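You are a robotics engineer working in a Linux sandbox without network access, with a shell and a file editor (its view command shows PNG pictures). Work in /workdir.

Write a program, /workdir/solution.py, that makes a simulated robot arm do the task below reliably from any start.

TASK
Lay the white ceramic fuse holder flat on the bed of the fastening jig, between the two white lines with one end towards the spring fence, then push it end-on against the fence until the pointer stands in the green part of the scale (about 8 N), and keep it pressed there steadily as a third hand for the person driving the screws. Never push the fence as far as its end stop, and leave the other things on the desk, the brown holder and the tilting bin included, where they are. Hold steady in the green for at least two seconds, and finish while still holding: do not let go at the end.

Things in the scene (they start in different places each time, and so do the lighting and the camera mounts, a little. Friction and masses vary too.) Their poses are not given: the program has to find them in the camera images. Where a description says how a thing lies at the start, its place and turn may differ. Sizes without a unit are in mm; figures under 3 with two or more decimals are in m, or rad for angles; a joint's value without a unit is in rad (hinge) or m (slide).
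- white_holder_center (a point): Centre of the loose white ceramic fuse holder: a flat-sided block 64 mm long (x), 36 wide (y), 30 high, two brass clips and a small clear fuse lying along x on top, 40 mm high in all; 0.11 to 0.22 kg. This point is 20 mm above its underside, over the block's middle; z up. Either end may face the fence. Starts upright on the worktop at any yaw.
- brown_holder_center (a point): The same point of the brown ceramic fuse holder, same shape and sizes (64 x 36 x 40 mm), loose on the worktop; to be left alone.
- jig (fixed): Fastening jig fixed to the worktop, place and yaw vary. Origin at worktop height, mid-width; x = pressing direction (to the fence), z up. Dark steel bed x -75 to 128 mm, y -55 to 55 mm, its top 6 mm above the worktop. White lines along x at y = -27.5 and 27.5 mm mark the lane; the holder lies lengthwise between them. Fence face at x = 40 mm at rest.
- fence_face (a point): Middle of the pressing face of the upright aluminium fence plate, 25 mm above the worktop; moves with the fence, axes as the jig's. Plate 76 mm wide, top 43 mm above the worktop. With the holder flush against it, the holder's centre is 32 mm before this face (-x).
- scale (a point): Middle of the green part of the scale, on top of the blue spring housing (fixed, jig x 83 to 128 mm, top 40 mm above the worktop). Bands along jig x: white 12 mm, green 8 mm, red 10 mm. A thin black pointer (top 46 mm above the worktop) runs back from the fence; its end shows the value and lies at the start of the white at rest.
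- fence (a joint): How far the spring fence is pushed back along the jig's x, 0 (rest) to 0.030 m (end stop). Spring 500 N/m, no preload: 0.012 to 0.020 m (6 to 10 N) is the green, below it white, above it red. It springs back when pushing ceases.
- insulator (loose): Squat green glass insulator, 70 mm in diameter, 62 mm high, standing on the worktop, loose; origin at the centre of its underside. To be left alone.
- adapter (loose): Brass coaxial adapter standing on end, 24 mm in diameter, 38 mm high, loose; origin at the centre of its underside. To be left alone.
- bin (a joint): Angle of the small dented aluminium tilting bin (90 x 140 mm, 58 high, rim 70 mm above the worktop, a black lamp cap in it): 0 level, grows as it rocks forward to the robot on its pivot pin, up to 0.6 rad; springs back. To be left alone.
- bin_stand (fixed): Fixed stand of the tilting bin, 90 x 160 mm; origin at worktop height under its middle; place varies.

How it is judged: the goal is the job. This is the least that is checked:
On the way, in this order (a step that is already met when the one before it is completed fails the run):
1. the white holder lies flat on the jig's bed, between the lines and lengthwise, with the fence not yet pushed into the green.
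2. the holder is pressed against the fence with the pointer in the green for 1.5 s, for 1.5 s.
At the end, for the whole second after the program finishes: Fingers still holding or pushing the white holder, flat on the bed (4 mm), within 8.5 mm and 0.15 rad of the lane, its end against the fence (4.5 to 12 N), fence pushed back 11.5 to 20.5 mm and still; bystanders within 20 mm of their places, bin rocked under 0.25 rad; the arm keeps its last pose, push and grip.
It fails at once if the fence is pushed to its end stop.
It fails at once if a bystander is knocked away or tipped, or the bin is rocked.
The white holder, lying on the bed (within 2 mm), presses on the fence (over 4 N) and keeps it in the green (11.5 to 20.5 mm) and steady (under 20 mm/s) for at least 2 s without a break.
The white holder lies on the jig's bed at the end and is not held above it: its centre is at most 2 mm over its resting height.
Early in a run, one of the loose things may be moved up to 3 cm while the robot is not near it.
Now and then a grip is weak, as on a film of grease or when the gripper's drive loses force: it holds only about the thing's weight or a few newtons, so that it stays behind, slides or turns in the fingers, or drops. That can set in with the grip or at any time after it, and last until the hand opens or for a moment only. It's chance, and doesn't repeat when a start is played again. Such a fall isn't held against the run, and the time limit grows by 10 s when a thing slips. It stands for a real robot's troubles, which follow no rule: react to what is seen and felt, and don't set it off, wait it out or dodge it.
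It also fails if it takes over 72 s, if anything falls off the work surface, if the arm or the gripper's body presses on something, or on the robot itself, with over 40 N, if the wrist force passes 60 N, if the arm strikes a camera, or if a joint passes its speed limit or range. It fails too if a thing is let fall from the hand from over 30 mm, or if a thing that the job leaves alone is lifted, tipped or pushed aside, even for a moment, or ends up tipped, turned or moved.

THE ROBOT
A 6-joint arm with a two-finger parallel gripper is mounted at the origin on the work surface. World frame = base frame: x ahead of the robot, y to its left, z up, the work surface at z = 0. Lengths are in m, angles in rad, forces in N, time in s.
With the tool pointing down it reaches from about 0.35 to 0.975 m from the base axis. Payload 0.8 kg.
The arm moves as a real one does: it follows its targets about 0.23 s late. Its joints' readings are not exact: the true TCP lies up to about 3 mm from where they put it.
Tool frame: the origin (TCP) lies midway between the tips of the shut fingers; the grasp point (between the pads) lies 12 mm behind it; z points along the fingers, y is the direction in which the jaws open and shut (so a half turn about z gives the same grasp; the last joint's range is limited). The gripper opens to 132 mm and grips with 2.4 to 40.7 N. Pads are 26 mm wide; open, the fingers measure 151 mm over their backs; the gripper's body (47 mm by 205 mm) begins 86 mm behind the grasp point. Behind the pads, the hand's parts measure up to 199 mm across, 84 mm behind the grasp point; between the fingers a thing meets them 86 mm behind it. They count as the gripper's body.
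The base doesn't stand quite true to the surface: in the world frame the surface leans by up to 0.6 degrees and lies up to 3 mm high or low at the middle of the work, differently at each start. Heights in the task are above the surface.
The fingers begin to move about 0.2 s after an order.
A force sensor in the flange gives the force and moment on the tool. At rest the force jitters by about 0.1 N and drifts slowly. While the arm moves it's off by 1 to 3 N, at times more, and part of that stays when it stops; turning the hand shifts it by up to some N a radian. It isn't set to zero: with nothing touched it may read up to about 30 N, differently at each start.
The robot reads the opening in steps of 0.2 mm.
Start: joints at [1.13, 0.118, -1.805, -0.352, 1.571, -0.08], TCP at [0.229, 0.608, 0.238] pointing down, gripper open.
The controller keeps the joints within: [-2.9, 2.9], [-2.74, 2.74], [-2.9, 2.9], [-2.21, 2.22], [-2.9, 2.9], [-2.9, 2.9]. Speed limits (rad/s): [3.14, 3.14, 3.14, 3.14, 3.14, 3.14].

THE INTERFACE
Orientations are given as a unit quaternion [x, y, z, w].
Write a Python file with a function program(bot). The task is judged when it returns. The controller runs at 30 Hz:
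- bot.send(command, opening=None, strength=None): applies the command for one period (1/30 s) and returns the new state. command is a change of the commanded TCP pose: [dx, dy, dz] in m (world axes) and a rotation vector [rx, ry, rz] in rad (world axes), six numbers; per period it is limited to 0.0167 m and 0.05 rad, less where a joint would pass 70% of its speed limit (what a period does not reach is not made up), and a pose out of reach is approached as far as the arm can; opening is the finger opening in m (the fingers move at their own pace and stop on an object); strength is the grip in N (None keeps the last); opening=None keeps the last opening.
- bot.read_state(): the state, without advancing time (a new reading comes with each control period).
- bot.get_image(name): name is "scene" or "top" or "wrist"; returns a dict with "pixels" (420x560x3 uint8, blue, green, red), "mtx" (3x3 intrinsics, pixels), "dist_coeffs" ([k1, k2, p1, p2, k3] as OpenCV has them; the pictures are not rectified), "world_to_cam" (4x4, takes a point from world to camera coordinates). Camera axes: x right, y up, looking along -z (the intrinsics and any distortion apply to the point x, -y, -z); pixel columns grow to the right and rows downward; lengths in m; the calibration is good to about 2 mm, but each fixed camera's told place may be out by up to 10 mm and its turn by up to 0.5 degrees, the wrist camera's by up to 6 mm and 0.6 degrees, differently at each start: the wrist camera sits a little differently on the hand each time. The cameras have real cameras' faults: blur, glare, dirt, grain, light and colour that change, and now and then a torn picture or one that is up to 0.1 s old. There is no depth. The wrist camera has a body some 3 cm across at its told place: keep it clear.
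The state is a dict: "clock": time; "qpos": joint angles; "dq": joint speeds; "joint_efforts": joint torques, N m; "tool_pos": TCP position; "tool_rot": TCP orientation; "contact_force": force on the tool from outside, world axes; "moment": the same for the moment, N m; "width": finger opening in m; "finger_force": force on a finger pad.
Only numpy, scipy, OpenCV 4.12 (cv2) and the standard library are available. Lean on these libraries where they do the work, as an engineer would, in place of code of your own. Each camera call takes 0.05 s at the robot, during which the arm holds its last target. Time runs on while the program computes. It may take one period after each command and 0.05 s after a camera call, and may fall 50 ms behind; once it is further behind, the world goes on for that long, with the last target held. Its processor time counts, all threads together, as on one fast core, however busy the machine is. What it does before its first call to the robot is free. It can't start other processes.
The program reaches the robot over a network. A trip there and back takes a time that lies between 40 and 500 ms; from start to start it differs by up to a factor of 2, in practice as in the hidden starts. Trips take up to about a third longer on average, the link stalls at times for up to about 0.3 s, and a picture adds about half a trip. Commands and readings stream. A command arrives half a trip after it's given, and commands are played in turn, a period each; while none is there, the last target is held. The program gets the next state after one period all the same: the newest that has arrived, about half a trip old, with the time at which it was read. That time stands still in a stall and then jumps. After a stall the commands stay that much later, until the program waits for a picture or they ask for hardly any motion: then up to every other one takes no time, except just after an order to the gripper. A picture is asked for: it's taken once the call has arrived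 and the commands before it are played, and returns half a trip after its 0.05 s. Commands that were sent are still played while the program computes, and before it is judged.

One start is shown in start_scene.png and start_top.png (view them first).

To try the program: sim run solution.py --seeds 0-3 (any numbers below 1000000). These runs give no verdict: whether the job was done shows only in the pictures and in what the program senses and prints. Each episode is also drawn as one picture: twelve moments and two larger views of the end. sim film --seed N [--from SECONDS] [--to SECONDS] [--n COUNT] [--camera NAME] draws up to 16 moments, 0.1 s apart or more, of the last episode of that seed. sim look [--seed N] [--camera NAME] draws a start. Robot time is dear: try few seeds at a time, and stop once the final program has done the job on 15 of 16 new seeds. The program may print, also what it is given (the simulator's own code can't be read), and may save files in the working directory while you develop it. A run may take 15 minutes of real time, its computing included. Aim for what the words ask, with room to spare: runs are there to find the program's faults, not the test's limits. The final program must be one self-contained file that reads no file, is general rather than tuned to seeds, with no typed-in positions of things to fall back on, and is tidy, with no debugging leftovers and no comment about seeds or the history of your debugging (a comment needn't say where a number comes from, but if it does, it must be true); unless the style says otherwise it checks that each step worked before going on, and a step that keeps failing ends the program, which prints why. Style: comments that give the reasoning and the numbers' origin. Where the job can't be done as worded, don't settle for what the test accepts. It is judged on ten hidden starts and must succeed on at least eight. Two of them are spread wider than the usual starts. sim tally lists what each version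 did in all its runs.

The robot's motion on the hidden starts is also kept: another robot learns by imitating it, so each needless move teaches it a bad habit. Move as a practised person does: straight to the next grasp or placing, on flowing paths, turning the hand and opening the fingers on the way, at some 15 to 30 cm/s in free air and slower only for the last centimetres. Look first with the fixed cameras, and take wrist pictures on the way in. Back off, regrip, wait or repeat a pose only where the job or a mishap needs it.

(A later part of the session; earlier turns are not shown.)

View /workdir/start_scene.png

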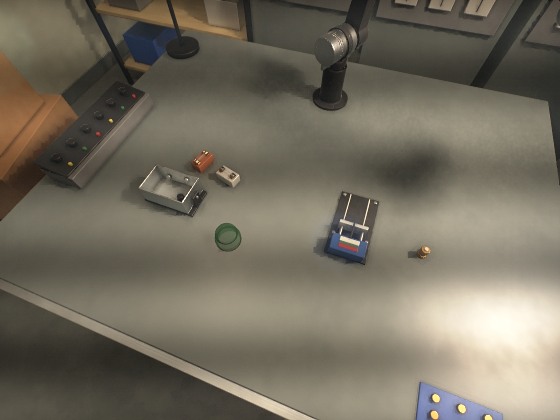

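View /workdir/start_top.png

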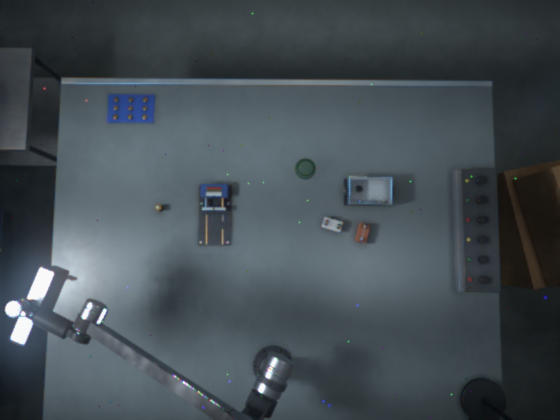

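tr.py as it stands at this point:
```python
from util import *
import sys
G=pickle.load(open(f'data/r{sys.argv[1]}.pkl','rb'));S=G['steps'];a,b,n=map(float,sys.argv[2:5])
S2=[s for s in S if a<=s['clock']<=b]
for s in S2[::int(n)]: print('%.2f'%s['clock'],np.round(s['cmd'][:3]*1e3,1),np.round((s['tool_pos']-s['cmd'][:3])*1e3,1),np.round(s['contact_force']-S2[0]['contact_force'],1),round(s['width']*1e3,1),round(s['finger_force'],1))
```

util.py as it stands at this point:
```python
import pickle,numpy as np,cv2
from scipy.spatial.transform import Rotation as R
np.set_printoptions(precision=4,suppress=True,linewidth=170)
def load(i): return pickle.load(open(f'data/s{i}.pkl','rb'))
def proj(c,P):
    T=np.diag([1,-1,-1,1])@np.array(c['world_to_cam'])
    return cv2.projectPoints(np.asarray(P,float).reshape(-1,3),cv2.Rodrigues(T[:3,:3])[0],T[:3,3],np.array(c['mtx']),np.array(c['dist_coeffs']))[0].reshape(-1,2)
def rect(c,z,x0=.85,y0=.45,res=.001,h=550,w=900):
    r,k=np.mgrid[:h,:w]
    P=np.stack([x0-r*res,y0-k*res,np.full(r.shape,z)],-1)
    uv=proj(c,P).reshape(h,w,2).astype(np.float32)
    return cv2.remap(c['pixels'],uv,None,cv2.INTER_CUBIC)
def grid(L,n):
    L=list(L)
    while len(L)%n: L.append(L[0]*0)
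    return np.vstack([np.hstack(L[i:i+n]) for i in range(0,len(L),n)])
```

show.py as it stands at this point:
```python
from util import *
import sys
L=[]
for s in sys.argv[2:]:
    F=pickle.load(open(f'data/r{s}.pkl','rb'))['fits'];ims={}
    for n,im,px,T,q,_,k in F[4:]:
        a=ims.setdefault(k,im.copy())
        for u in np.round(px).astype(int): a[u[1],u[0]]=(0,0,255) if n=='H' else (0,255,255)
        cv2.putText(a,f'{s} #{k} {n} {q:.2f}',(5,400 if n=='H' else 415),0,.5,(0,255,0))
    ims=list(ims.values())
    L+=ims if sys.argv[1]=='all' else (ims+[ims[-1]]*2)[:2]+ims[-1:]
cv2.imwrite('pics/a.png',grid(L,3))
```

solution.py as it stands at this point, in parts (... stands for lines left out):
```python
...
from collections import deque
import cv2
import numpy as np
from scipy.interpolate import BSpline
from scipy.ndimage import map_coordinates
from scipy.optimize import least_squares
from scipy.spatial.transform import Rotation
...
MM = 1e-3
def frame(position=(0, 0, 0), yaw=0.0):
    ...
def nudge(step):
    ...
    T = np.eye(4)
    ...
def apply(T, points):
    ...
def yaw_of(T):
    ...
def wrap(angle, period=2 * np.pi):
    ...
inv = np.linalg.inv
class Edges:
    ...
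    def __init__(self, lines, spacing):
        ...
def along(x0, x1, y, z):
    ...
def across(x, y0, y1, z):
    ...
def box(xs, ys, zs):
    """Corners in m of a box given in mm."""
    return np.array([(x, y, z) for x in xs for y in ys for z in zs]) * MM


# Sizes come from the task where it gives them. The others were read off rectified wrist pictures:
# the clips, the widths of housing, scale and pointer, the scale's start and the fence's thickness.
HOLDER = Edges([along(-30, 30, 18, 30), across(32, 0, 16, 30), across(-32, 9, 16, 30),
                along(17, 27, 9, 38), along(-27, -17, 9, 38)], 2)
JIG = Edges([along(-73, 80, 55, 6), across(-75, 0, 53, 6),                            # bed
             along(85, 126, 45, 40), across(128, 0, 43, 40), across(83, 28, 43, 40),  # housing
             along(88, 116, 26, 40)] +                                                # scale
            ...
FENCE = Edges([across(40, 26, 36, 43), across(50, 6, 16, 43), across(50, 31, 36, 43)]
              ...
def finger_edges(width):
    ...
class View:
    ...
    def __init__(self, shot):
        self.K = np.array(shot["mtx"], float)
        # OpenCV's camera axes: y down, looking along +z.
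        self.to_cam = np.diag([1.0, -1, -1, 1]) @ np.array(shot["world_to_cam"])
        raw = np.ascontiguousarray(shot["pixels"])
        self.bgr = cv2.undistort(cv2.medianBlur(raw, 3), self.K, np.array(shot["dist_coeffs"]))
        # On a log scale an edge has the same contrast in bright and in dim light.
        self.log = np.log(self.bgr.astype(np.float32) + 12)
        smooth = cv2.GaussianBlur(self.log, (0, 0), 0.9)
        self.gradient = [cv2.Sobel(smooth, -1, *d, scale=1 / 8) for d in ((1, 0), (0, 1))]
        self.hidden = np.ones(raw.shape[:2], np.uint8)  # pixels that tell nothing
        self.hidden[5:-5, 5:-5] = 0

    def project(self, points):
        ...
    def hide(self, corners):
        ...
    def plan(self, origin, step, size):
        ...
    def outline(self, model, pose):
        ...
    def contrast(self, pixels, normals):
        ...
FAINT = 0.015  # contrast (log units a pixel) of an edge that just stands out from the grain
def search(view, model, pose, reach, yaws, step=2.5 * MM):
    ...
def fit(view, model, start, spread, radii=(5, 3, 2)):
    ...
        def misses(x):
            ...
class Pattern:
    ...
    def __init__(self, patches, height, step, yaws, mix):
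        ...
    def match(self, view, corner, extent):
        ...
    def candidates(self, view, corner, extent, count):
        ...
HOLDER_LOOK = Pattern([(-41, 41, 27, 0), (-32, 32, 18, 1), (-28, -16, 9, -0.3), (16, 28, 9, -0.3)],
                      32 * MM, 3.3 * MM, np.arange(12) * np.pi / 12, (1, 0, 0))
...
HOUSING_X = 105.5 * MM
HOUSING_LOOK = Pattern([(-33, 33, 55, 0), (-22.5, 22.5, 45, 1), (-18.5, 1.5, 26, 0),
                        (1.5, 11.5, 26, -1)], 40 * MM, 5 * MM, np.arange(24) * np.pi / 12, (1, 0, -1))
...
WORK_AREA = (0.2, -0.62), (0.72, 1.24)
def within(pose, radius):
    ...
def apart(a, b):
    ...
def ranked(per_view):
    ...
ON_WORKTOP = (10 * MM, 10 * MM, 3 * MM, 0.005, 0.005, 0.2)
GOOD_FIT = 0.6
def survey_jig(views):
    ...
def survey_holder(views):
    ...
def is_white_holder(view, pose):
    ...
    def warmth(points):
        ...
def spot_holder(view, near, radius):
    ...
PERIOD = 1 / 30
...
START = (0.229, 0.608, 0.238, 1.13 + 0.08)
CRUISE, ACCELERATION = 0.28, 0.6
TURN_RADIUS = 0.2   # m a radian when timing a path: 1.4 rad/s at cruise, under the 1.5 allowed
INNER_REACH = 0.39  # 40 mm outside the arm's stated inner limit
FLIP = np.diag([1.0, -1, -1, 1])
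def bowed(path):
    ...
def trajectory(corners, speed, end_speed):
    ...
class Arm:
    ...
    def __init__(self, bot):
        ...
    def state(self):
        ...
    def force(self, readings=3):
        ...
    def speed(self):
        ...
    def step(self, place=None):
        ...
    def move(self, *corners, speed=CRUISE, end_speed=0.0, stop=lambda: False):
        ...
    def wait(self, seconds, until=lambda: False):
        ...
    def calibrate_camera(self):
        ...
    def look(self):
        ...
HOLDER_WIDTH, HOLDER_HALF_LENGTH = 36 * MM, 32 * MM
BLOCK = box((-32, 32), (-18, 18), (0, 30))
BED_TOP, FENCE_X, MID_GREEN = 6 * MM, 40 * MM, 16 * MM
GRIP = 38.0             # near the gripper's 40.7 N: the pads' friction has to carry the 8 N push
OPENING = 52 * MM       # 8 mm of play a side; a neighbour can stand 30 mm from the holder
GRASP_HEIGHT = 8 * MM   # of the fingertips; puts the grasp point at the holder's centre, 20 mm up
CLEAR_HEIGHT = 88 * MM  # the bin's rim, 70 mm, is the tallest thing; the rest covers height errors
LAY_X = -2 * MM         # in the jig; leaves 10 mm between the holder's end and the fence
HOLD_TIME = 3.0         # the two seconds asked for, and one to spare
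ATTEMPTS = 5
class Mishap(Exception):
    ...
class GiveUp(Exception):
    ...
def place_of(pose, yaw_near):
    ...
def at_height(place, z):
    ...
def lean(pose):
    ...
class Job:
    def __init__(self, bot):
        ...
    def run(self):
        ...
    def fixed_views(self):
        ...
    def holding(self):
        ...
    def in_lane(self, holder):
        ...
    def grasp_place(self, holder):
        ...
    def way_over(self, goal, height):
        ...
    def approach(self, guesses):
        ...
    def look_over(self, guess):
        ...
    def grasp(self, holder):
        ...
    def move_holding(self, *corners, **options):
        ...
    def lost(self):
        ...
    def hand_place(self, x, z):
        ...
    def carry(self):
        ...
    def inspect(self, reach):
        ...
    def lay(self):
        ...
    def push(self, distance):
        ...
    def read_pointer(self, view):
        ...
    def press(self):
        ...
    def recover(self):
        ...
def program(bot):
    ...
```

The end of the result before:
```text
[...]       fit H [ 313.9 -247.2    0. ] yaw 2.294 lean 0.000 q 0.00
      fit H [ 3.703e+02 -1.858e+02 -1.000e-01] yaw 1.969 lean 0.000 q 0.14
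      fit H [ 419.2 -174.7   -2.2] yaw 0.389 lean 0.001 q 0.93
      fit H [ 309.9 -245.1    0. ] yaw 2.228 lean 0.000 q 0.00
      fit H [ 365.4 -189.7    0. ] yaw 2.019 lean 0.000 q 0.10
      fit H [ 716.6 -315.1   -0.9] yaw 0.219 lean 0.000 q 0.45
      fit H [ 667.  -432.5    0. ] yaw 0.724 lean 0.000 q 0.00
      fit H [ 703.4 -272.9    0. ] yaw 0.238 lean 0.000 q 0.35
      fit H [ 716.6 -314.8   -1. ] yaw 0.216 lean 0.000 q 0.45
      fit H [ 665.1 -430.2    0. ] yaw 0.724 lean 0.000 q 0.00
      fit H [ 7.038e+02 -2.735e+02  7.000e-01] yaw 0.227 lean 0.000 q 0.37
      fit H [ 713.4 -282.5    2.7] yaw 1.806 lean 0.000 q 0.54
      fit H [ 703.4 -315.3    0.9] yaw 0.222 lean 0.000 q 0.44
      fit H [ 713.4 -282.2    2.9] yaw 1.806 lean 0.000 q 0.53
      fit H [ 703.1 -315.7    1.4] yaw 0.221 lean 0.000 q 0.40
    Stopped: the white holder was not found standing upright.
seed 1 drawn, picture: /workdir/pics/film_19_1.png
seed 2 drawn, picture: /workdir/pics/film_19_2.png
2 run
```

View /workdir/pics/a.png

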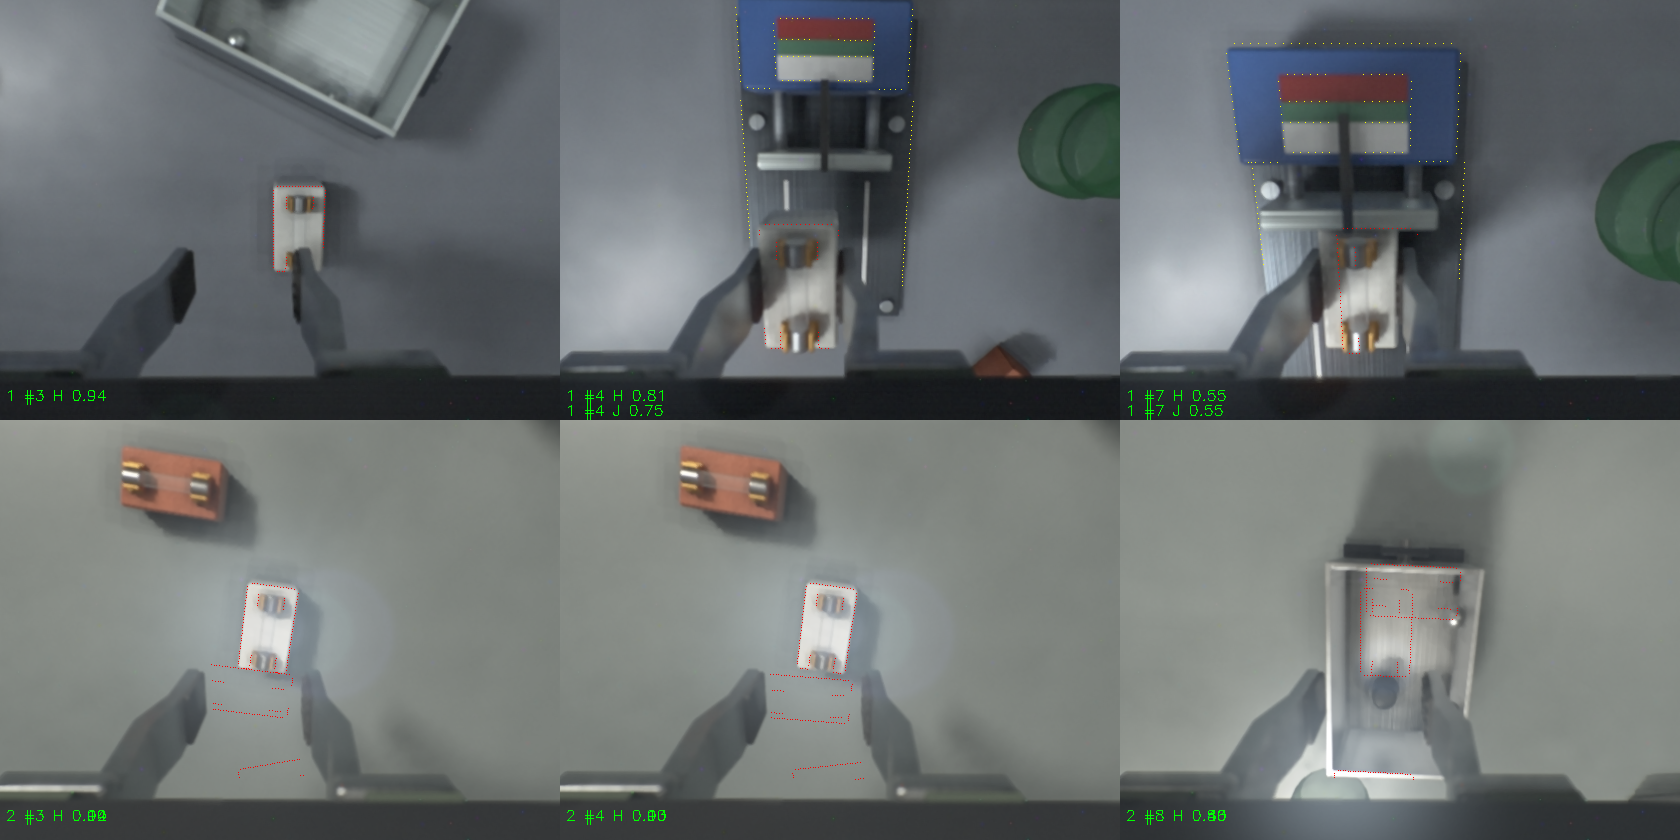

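```bash
cd /workdir; python3 tr.py 1 5 8.8 3; echo; python3 tr.py 1 11 15.5 2; cat > t2.py <<'E'
from util import *
from solution import *
log,pics=pickle.load(open('data/p1.pkl','rb'))
G=pickle.load(open('data/r1.pkl','rb'))
C=[(View(pics[k]),frame((.411,.2,0),.06)) for k in(2,8,9,11,13)]
for f in G['fits'][5:9]:
    if f[0]=='J': v=View(G['pics'][f[6]]);v.to_cam=f[5];C.append((v,f[3]))
lines=dict(bed=along(20,80,55,6),bedend=across(-75,30,53,6),hs=along(85,126,45,40),hend=across(128,0,43,40),hst=across(83,28,43,40),ss=along(88,116,26,40),**{f's{x}':across(x,6,24,40) for x in(87,99,107,117)},f0=across(40,10,36,43),f1=across(50,6,36,43),fs=along(42,48,38,43),tip=across(87,0,1.5,46),ps=along(60,85,2.5,46),li=along(0,25,26,6),lo=along(0,25,29,6))
out={k:[] for k in lines}
for v,T in C:
    T,q=fit(v,JIG,search(v,JIG,T,.02,[0],.001),(.01,.01,.01,.01,.01,.1));print(q)
    for k,l in lines.items():
        m=Edges([l],1);p,px,n=v.outline(m,T)
        if not len(p): out[k].append(np.nan);continue
        d=np.array([1,0,0])*np.ones((len(p),1)) if l[0][0]==l[1][0] else np.sign(p[:,1:2])*[0,1,0]
        o=np.arange(-2,2,.1)*(.7 if k[0]=='l' else 1);s=v.contrast(v.project(apply(T,p[:,None]+o[:,None]*d[:,None]*MM)),n);out[k].append(np.median(o[s.argmax(1)]))
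for k in out: print(k,np.round(out[k],1))
E
python3 t2.py
```

```text
5.03 [ 581.5 -256.8  102.8] [-45.2 106.9  18.1] [0. 0. 0.] 52.0 0.0
5.14 [ 589.3 -275.8   99.8] [-40.7  96.2  16.6] [1.  0.1 0.6] 52.0 0.0
5.23 [ 594.8 -289.4   97.7] [-36.7  86.5  15.2] [ 0.9  2.9 -1. ] 52.0 0.0
5.34 [ 597.6 -296.4   96.6] [-28.8  66.3  12.3] [-0.6 -0.4 -0.5] 52.0 0.0
5.43 [ 599.3 -300.3   96. ] [-22.8  48.5   9.8] [ 0.9  0.3 -1.8] 52.0 0.0
5.53 [ 599.3 -300.3   96. ] [-17.1  26.1   7.2] [1.4 0.7 0.6] 52.0 0.0
5.64 [ 599.3 -300.3   96. ] [-12.2   9.1   5.1] [ 1.2  0.6 -0.8] 52.0 0.0
5.74 [ 599.3 -300.3   96. ] [-5.6  5.9  3.2] [-0.1  1.2 -0.3] 52.0 0.0
5.84 [ 599.3 -300.3   96. ] [-3.2  2.   1.7] [ 0.7  0.4 -0.2] 52.0 0.0
5.92 [ 599.3 -300.3   96. ] [-2.5 -0.3  1.2] [-0.5  0.8 -0.7] 52.0 0.0
6.28 [ 599.7 -300.5   95.7] [-0.6 -0.4  0.7] [-0.1  0.7 -0.7] 52.0 0.0
6.39 [ 603.  -302.3   93. ] [-3.9  1.4  3.4] [-0.2  0.8 -0.2] 52.0 0.0
6.49 [ 610.7 -306.3   86.5] [-11.5   5.2   9.9] [-0.3  0.7 -0.6] 52.0 0.0
6.59 [ 620.3 -311.4   76.6] [-20.3  10.2  19.3] [-0.1  0.8 -0.4] 52.0 0.0
6.69 [ 627.2 -314.9   65.3] [-24.9  12.5  28.5] [-0.6  0.2  1. ] 52.0 0.0
6.78 [ 627.8 -315.3   54.3] [-21.4  10.5  35.9] [-1.   1.1 -0.4] 52.0 0.0
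6.89 [ 627.8 -315.3   39.6] [-14.    5.7  43.8] [ 0.1 -0.5 -0.2] 52.0 0.0
7.00 [ 627.8 -315.3   24.9] [-6.8  2.8 48.6] [0.1 0.2 0.1] 52.0 0.0
7.07 [ 627.8 -315.3   14.1] [-3.9  1.5 52.4] [ 0.8 -0.4  0.1] 52.0 0.0
7.20 [ 627.8 -315.3    9.4] [-0.8  0.4 40.7] [-0.7  0.7 -0.5] 52.0 0.0
7.29 [ 627.8 -315.3    8.9] [ 0.7 -0.2 29.6] [ 0.2 -1.1 -0.4] 52.0 0.0
7.39 [ 627.8 -315.3    8.9] [ 2.3 -1.1 19. ] [-0.2 -0.7 -0.2] 52.0 0.0
7.49 [ 627.8 -315.3    8.9] [ 3.1 -1.5 11.3] [0.2 0.2 0.2] 52.0 0.0
7.59 [ 627.8 -315.3    8.9] [ 3.6 -1.8  7.5] [-0.   0.2 -0. ] 52.0 0.0
7.67 [ 627.8 -315.3    8.9] [ 2.7 -1.2  4.9] [ 0.3 -0.8 -0.1] 52.0 0.0
7.80 [ 627.8 -315.3    8.9] [ 1.7 -0.5  2.5] [0.3 0.2 1.1] 52.0 0.0
7.89 [ 627.8 -315.3    8.9] [ 1.3 -0.3  1.8] [0.7 0.1 0.1] 47.6 0.0
7.99 [ 627.8 -315.3    8.9] [ 1.  -0.1  1.3] [1.3 0.1 0.1] 35.9 38.0
8.09 [ 627.8 -315.3   11.9] [ 1.  -0.1 -1.7] [0.4 0.2 1.6] 35.9 38.0
8.19 [ 627.8 -315.3   20.8] [  1.   -0.1 -10.7] [0.1 0.7 1.6] 35.9 38.0
8.30 [ 627.8 -315.3   35.7] [  1.   -0.1 -25.6] [0.3 0.3 1.8] 35.9 38.0
8.37 [ 627.8 -315.3   56.1] [  1.   -0.1 -46. ] [ 0.6 -0.   1.7] 35.9 38.0
8.50 [ 627.8 -315.3   73.7] [ -3.4   2.3 -63.2] [ 1.   0.2 -3.1] 35.9 38.0
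8.59 [ 627.6 -314.5   85.4] [ -4.6   2.7 -67. ] [-0.1  1.4 -4.4] 35.9 38.0
8.68 [ 625.5 -307.    92.7] [ -1.9  -5.4 -58.1] [ 0.4  0.4 -3.3] 35.9 38.0
8.79 [ 621.2 -291.9   95.8] [  2. -20. -44.] [ 1.   0.5 -3. ] 35.9 38.0

11.03 [512.8  93.2  68. ] [2.5 0.3 5.1] [0. 0. 0.] 35.9 38.0
11.09 [512.8  93.2  68. ] [ 2.  -0.1  3.7] [ 0.1 -0.4  0.1] 35.9 38.0
11.15 [512.8  93.2  68. ] [1.7 1.2 2.9] [ 0.9 -0.1 -0.8] 35.9 38.0
11.21 [512.8  93.2  68. ] [1.2 1.8 2.1] [ 0.6 -0.1  0.4] 35.9 38.0
11.62 [513.3  93.   66.9] [-0.1  0.8  1.5] [ 0.8 -0.2 -0.3] 35.9 38.0
11.69 [514.8  92.5  63.7] [-1.6  1.3  4.8] [ 0.8 -0.1 -0.2] 35.9 38.0
11.76 [517.2  91.7  58.2] [-4.   2.1 10.2] [ 1.1 -0.   0. ] 35.9 38.0
11.83 [519.9  90.8  51.3] [-6.5  2.9 17. ] [ 0.7 -0.2  0.3] 35.9 38.0
11.89 [522.3  90.   44.1] [-8.5  3.8 23.6] [0.9 0.2 0.6] 35.9 38.0
11.95 [524.2  89.4  36.8] [-10.1   4.4  29.2] [ 0.8 -0.5  0.9] 35.9 38.0
12.00 [525.5  89.   29.5] [-11.1   4.8  34. ] [ 1.5 -1.1 -0.2] 35.9 38.0
12.09 [526.1  88.8  23.9] [-10.5   4.6  32.7] [ 1.6  0.5 -0.7] 35.9 38.0
12.16 [526.2  88.7  20.8] [-9.5  2.6 29.4] [ 1.   0.6 -0.3] 35.9 38.0
12.22 [526.2  88.7  19.7] [-8.4  0.9 23.5] [0.1 0.9 1.7] 35.9 38.0
12.29 [526.2  88.7  18.9] [-7.1 -0.3 17.4] [ 0.9 -0.   0.4] 35.9 38.0
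12.36 [526.2  88.7  18.1] [-5.3 -0.8 12.6] [ 0.7  0.1 -0.4] 35.9 38.0
12.43 [526.2  88.7  17.3] [-3.3 -0.7  9.6] [ 0.3 -0.3  0.7] 35.9 38.0
12.47 [526.2  88.7  16.5] [-2.1 -0.6  8.3] [0.  0.1 0.2] 35.9 38.0
12.55 [526.2  88.7  15.7] [-0.9 -0.5  6.8] [0.8 0.3 0.9] 35.9 38.0
12.62 [526.2  88.7  14.9] [-0.3 -0.3  6.1] [0.7 0.3 0.8] 35.9 38.0
12.68 [526.2  88.7  14.1] [ 0.2 -0.2  5.8] [0.2 0.3 0.7] 35.9 38.0
12.76 [526.2  88.7  13.3] [ 0.5 -0.1  5.5] [-0.2  0.4  0.9] 35.9 38.0
12.82 [526.2  88.7  12.5] [ 0.6 -0.   5.5] [0.5 0.3 0.3] 35.9 38.0
12.88 [526.2  88.7  11.7] [ 0.7 -0.   5.6] [0.6 0.4 0.1] 35.9 38.0
12.96 [526.2  88.7  10.9] [1.  0.1 5.4] [0.6 0.3 0.5] 35.9 38.0
13.03 [526.2  88.7  10.1] [1.7 0.  6.1] [-0.7  0.1  2.7] 35.9 38.0
13.07 [526.2  88.7   9.3] [2.4 0.1 6.9] [-0.6  0.6  3.7] 35.9 38.0
13.17 [526.2  88.7   8.5] [3.5 0.2 7.8] [-1.1  0.5  6.7] 35.9 38.0
13.22 [526.2  88.7   9.7] [4.1 0.3 6.5] [-0.6 -0.7  8.3] 35.9 38.0
13.29 [526.2  88.7  13.3] [5.1 0.4 3. ] [-1.5  0.4  9.3] 35.9 38.0
13.36 [526.2  88.7  15.7] [6.  0.5 0.6] [-1.5 -0.2 10.4] 35.9 38.0
13.43 [526.5  88.9  16.1] [6.5 0.4 0.4] [-1.4 -0.3 10.5] 35.9 38.0
13.49 [528.3  89.5  16.1] [ 4.9 -0.2  0.4] [-1.4 -0.  10.4] 35.9 38.0
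13.56 [530.1  90.2  16.1] [ 3.1 -0.9  0.4] [-1.4  0.  10.7] 35.9 38.0
13.62 [531.9  90.9  16.1] [ 1.2 -1.6  0.4] [2.2 0.3 6.2] 35.9 38.0
13.68 [533.8  91.6  16.1] [-1.2 -2.3  0.3] [ 1.5 -0.1  6. ] 35.9 38.0
13.75 [535.6  92.3  16.1] [-3.7 -3.   0.2] [1.8 0.3 6. ] 35.9 38.0
13.82 [537.5  93.   16.1] [-5.7 -3.8  0.1] [2.1 0.4 5. ] 35.9 38.0
13.89 [539.3  93.7  16.1] [-7.6 -4.5  0.1] [1.8 0.4 4.2] 35.9 38.0
13.95 [541.1  94.3  16.1] [-9.4 -5.2  0. ] [0.5 0.6 4.1] 35.9 38.0
14.02 [543.   95.   16.1] [-11.2  -5.8   0.1] [-0.2 -0.1  2.8] 35.9 38.0
14.07 [544.8  95.7  16.1] [-12.2  -6.2   0.1] [0.  0.3 2.7] 35.9 38.0
14.16 [546.7  96.4  16.1] [-12.   -5.9   0.1] [-0.6  0.1  3.5] 35.9 38.0
14.22 [548.5  97.1  16.1] [-12.3  -5.9   0.1] [-1.8 -1.   3.6] 35.9 38.0
14.30 [550.2  97.8  16.1] [-11.6  -5.8   0. ] [-3.7 -0.8  5.1] 35.9 38.0
14.36 [550.5  97.9  16.1] [-10.2  -5.4   0. ] [-5.4 -1.1  6.4] 35.9 38.0
14.43 [550.5  97.9  16.1] [-8.3 -4.9  0. ] [-5.7 -1.3  6.9] 35.9 38.0
14.49 [550.5  97.9  16.1] [-6.5 -4.5 -0. ] [-7.2 -1.   8.4] 35.9 38.0
14.55 [550.5  97.9  16.1] [-5.  -4.1 -0. ] [-8.1 -1.2  8.9] 35.9 38.0
14.62 [550.5  97.9  16.1] [-3.6 -3.8 -0. ] [-8.3 -1.2  9.8] 35.9 38.0
14.68 [550.5  97.9  16.1] [-2.8 -3.7 -0. ] [-8.9 -1.6 10.4] 35.9 38.0
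14.76 [550.5  97.9  16.1] [-2.2 -3.6 -0.1] [-9.  -1.2 10.6] 35.9 38.0
14.82 [550.5  97.9  16.1] [-1.9 -3.5 -0.1] [-9.3 -2.2 11.1] 35.9 38.0
14.89 [550.5  97.9  16.1] [-1.8 -3.5 -0.1] [-9.3 -1.7 10.6] 35.9 38.0
14.95 [550.5  97.9  16.1] [-1.7 -3.4 -0.1] [-9.5 -1.8 11. ] 35.9 38.0
15.03 [550.5  97.9  16.1] [-1.6 -3.4 -0.1] [-9.5 -2.1 10.9] 35.9 38.0
15.10 [550.5  97.9  16.1] [-1.6 -3.4 -0. ] [-9.6 -2.2 11.1] 35.9 38.0
15.14 [550.5  97.9  16.1] [-1.6 -3.4 -0.1] [-9.6 -1.8 11.1] 35.9 38.0
15.22 [550.5  97.9  16.1] [-1.6 -3.4 -0.1] [-9.7 -1.7 11.2] 35.9 38.0
15.29 [550.5  97.9  16.1] [-1.6 -3.4 -0.1] [-9.5 -2.  11.3] 35.9 38.0
0.7555555555555555
0.7185185185185186
0.7031963470319634
0.7567567567567568
0.5222222222222223
0.6416666666666667
0.45555555555555555
bed [ 0.1 -0.1  0.2  0.2  0.2  0.   0.1]
bedend [ 0.2  0.7  0.2  0.   0.4 -0.1 -0.4]
hs [ 0.3  0.   0.   0.   0.1  0.  -0.1]
hend [-1.4 -1.9  nan  nan -0.1  nan -1.5]
hst [-1.7  0.   0.2  0.  -0.5 -1.3 -0.4]
ss [-0.3 -0.7 -0.5 -0.4 -0.3 -0.7 -0.5]
s87 [-0.5 -0.5 -0.6 -0.5  0.2 -0.5 -0.6]
s99 [0.6 0.3 0.5 0.4 1.3 0.4 0.4]
s107 [-0.1 -0.3 -0.1 -0.1  1.   0.1  0. ]
s117 [ 0.6  0.1  nan  nan  1.4 -0.1  0.2]
f0 [-1.3 -0.8 -1.6 -1.3 -0.2 -1.  -2. ]
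f1 [-0.9 -0.7 -1.3 -1.5 -0.5 -1.4  0. ]
fs [-0.3 -0.5 -0.  -0.   0.2 -0.2  0.5]
tip [-0.5 -0.8 -0.6 -0.6  0.5 -0.2 -1.4]
ps [-0.2 -0.4 -0.1 -0.2 -0.3 -0.7 -0.3]
li [-0.4 -0.6 -0.3 -0.2 -0.1 -0.7 -1.4]
lo [ 0.4  0.3  0.5  0.5  0.6 -0.1  1. ]
```

```bash
cd /workdir; python3 - <<'E'
s=open('solution.py').read()
a=s.index("        # On a log scale an edge");b=s.index("        self.hidden = np.ones")
s=s[:a]+'''        # Ratios of brightness are the same in bright and in dim light; the 12 tames grain in black.
        level = self.bgr.astype(np.float32) + 12
        self.log = np.log(level)
        smooth, around = cv2.GaussianBlur(level, (0, 0), 0.9), cv2.blur(level, (25, 25))
        self.gradient = [cv2.Sobel(smooth, -1, *d, scale=1 / 8) / around for d in ((1, 0), (0, 1))]
'''+s[b:]
s=s.replace("along(88, 116, 26, 40)","along(88, 116, 25, 40)")
open('solution.py','w').write(s)
E
sed -i 's/along(88,116,26,40)/along(88,116,25,40)/' t2.py; python3 t2.py; python3 -c "
from util import *
G=pickle.load(open('data/r1.pkl','rb'));log,pics=pickle.load(open('data/p1.pkl','rb'))
cv2.imwrite('pics/a.png',np.hstack([cv2.resize(p['pixels'][90:370,160:320],None,fx=3.5,fy=3.5,interpolation=2) for p in (G['pics'][4],G['pics'][5],pics[7])]))"
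```

View /workdir/pics/a.png

```text
0.762962962962963
0.6925925925925925
0.7077625570776256
0.7387387387387387
0.4925925925925926
0.6625
0.4222222222222222
bed [0.  0.  0.2 0.2 0.2 0.  0.4]
bedend [ 0.4  0.4  0.1  0.   0.4 -0.1 -0.5]
hs [ 0.2 -0.1 -0.2 -0.1  0.1 -0.1 -0.2]
hend [-1.5 -1.6  nan  nan -0.4  nan -1.6]
hst [-0.2  0.1  0.2  0.1 -0.3 -0.7 -0.3]
ss [0.3 0.3 0.4 0.5 0.6 0.3 0.4]
s87 [-0.2 -0.1 -0.5 -0.4  0.1 -0.2 -0.3]
s99 [0.6 0.2 0.5 0.5 1.  0.3 0.2]
s107 [-0.1 -0.1 -0.1  0.   0.7 -0.1  0.1]
s117 [0.1 0.3 nan nan 1.1 0.  0.4]
f0 [-0.6 -0.7 -1.1 -0.9 -0.3 -0.6 -1.9]
f1 [-1.  -0.8 -1.5 -1.4 -0.7 -1.5 -0. ]
fs [-0.6 -0.6 -0.4 -0.2 -0.1 -0.4  0.6]
tip [-0.4 -0.2 -0.6 -0.6  0.3 -0.1 -2. ]
ps [-0.4 -0.3 -0.1 -0.2 -0.2 -0.7 -0.2]
li [-0.5 -0.5 -0.2 -0.1  0.  -0.3 -1.4]
lo [0.2 0.2 0.3 0.4 0.4 0.  1. ]
```

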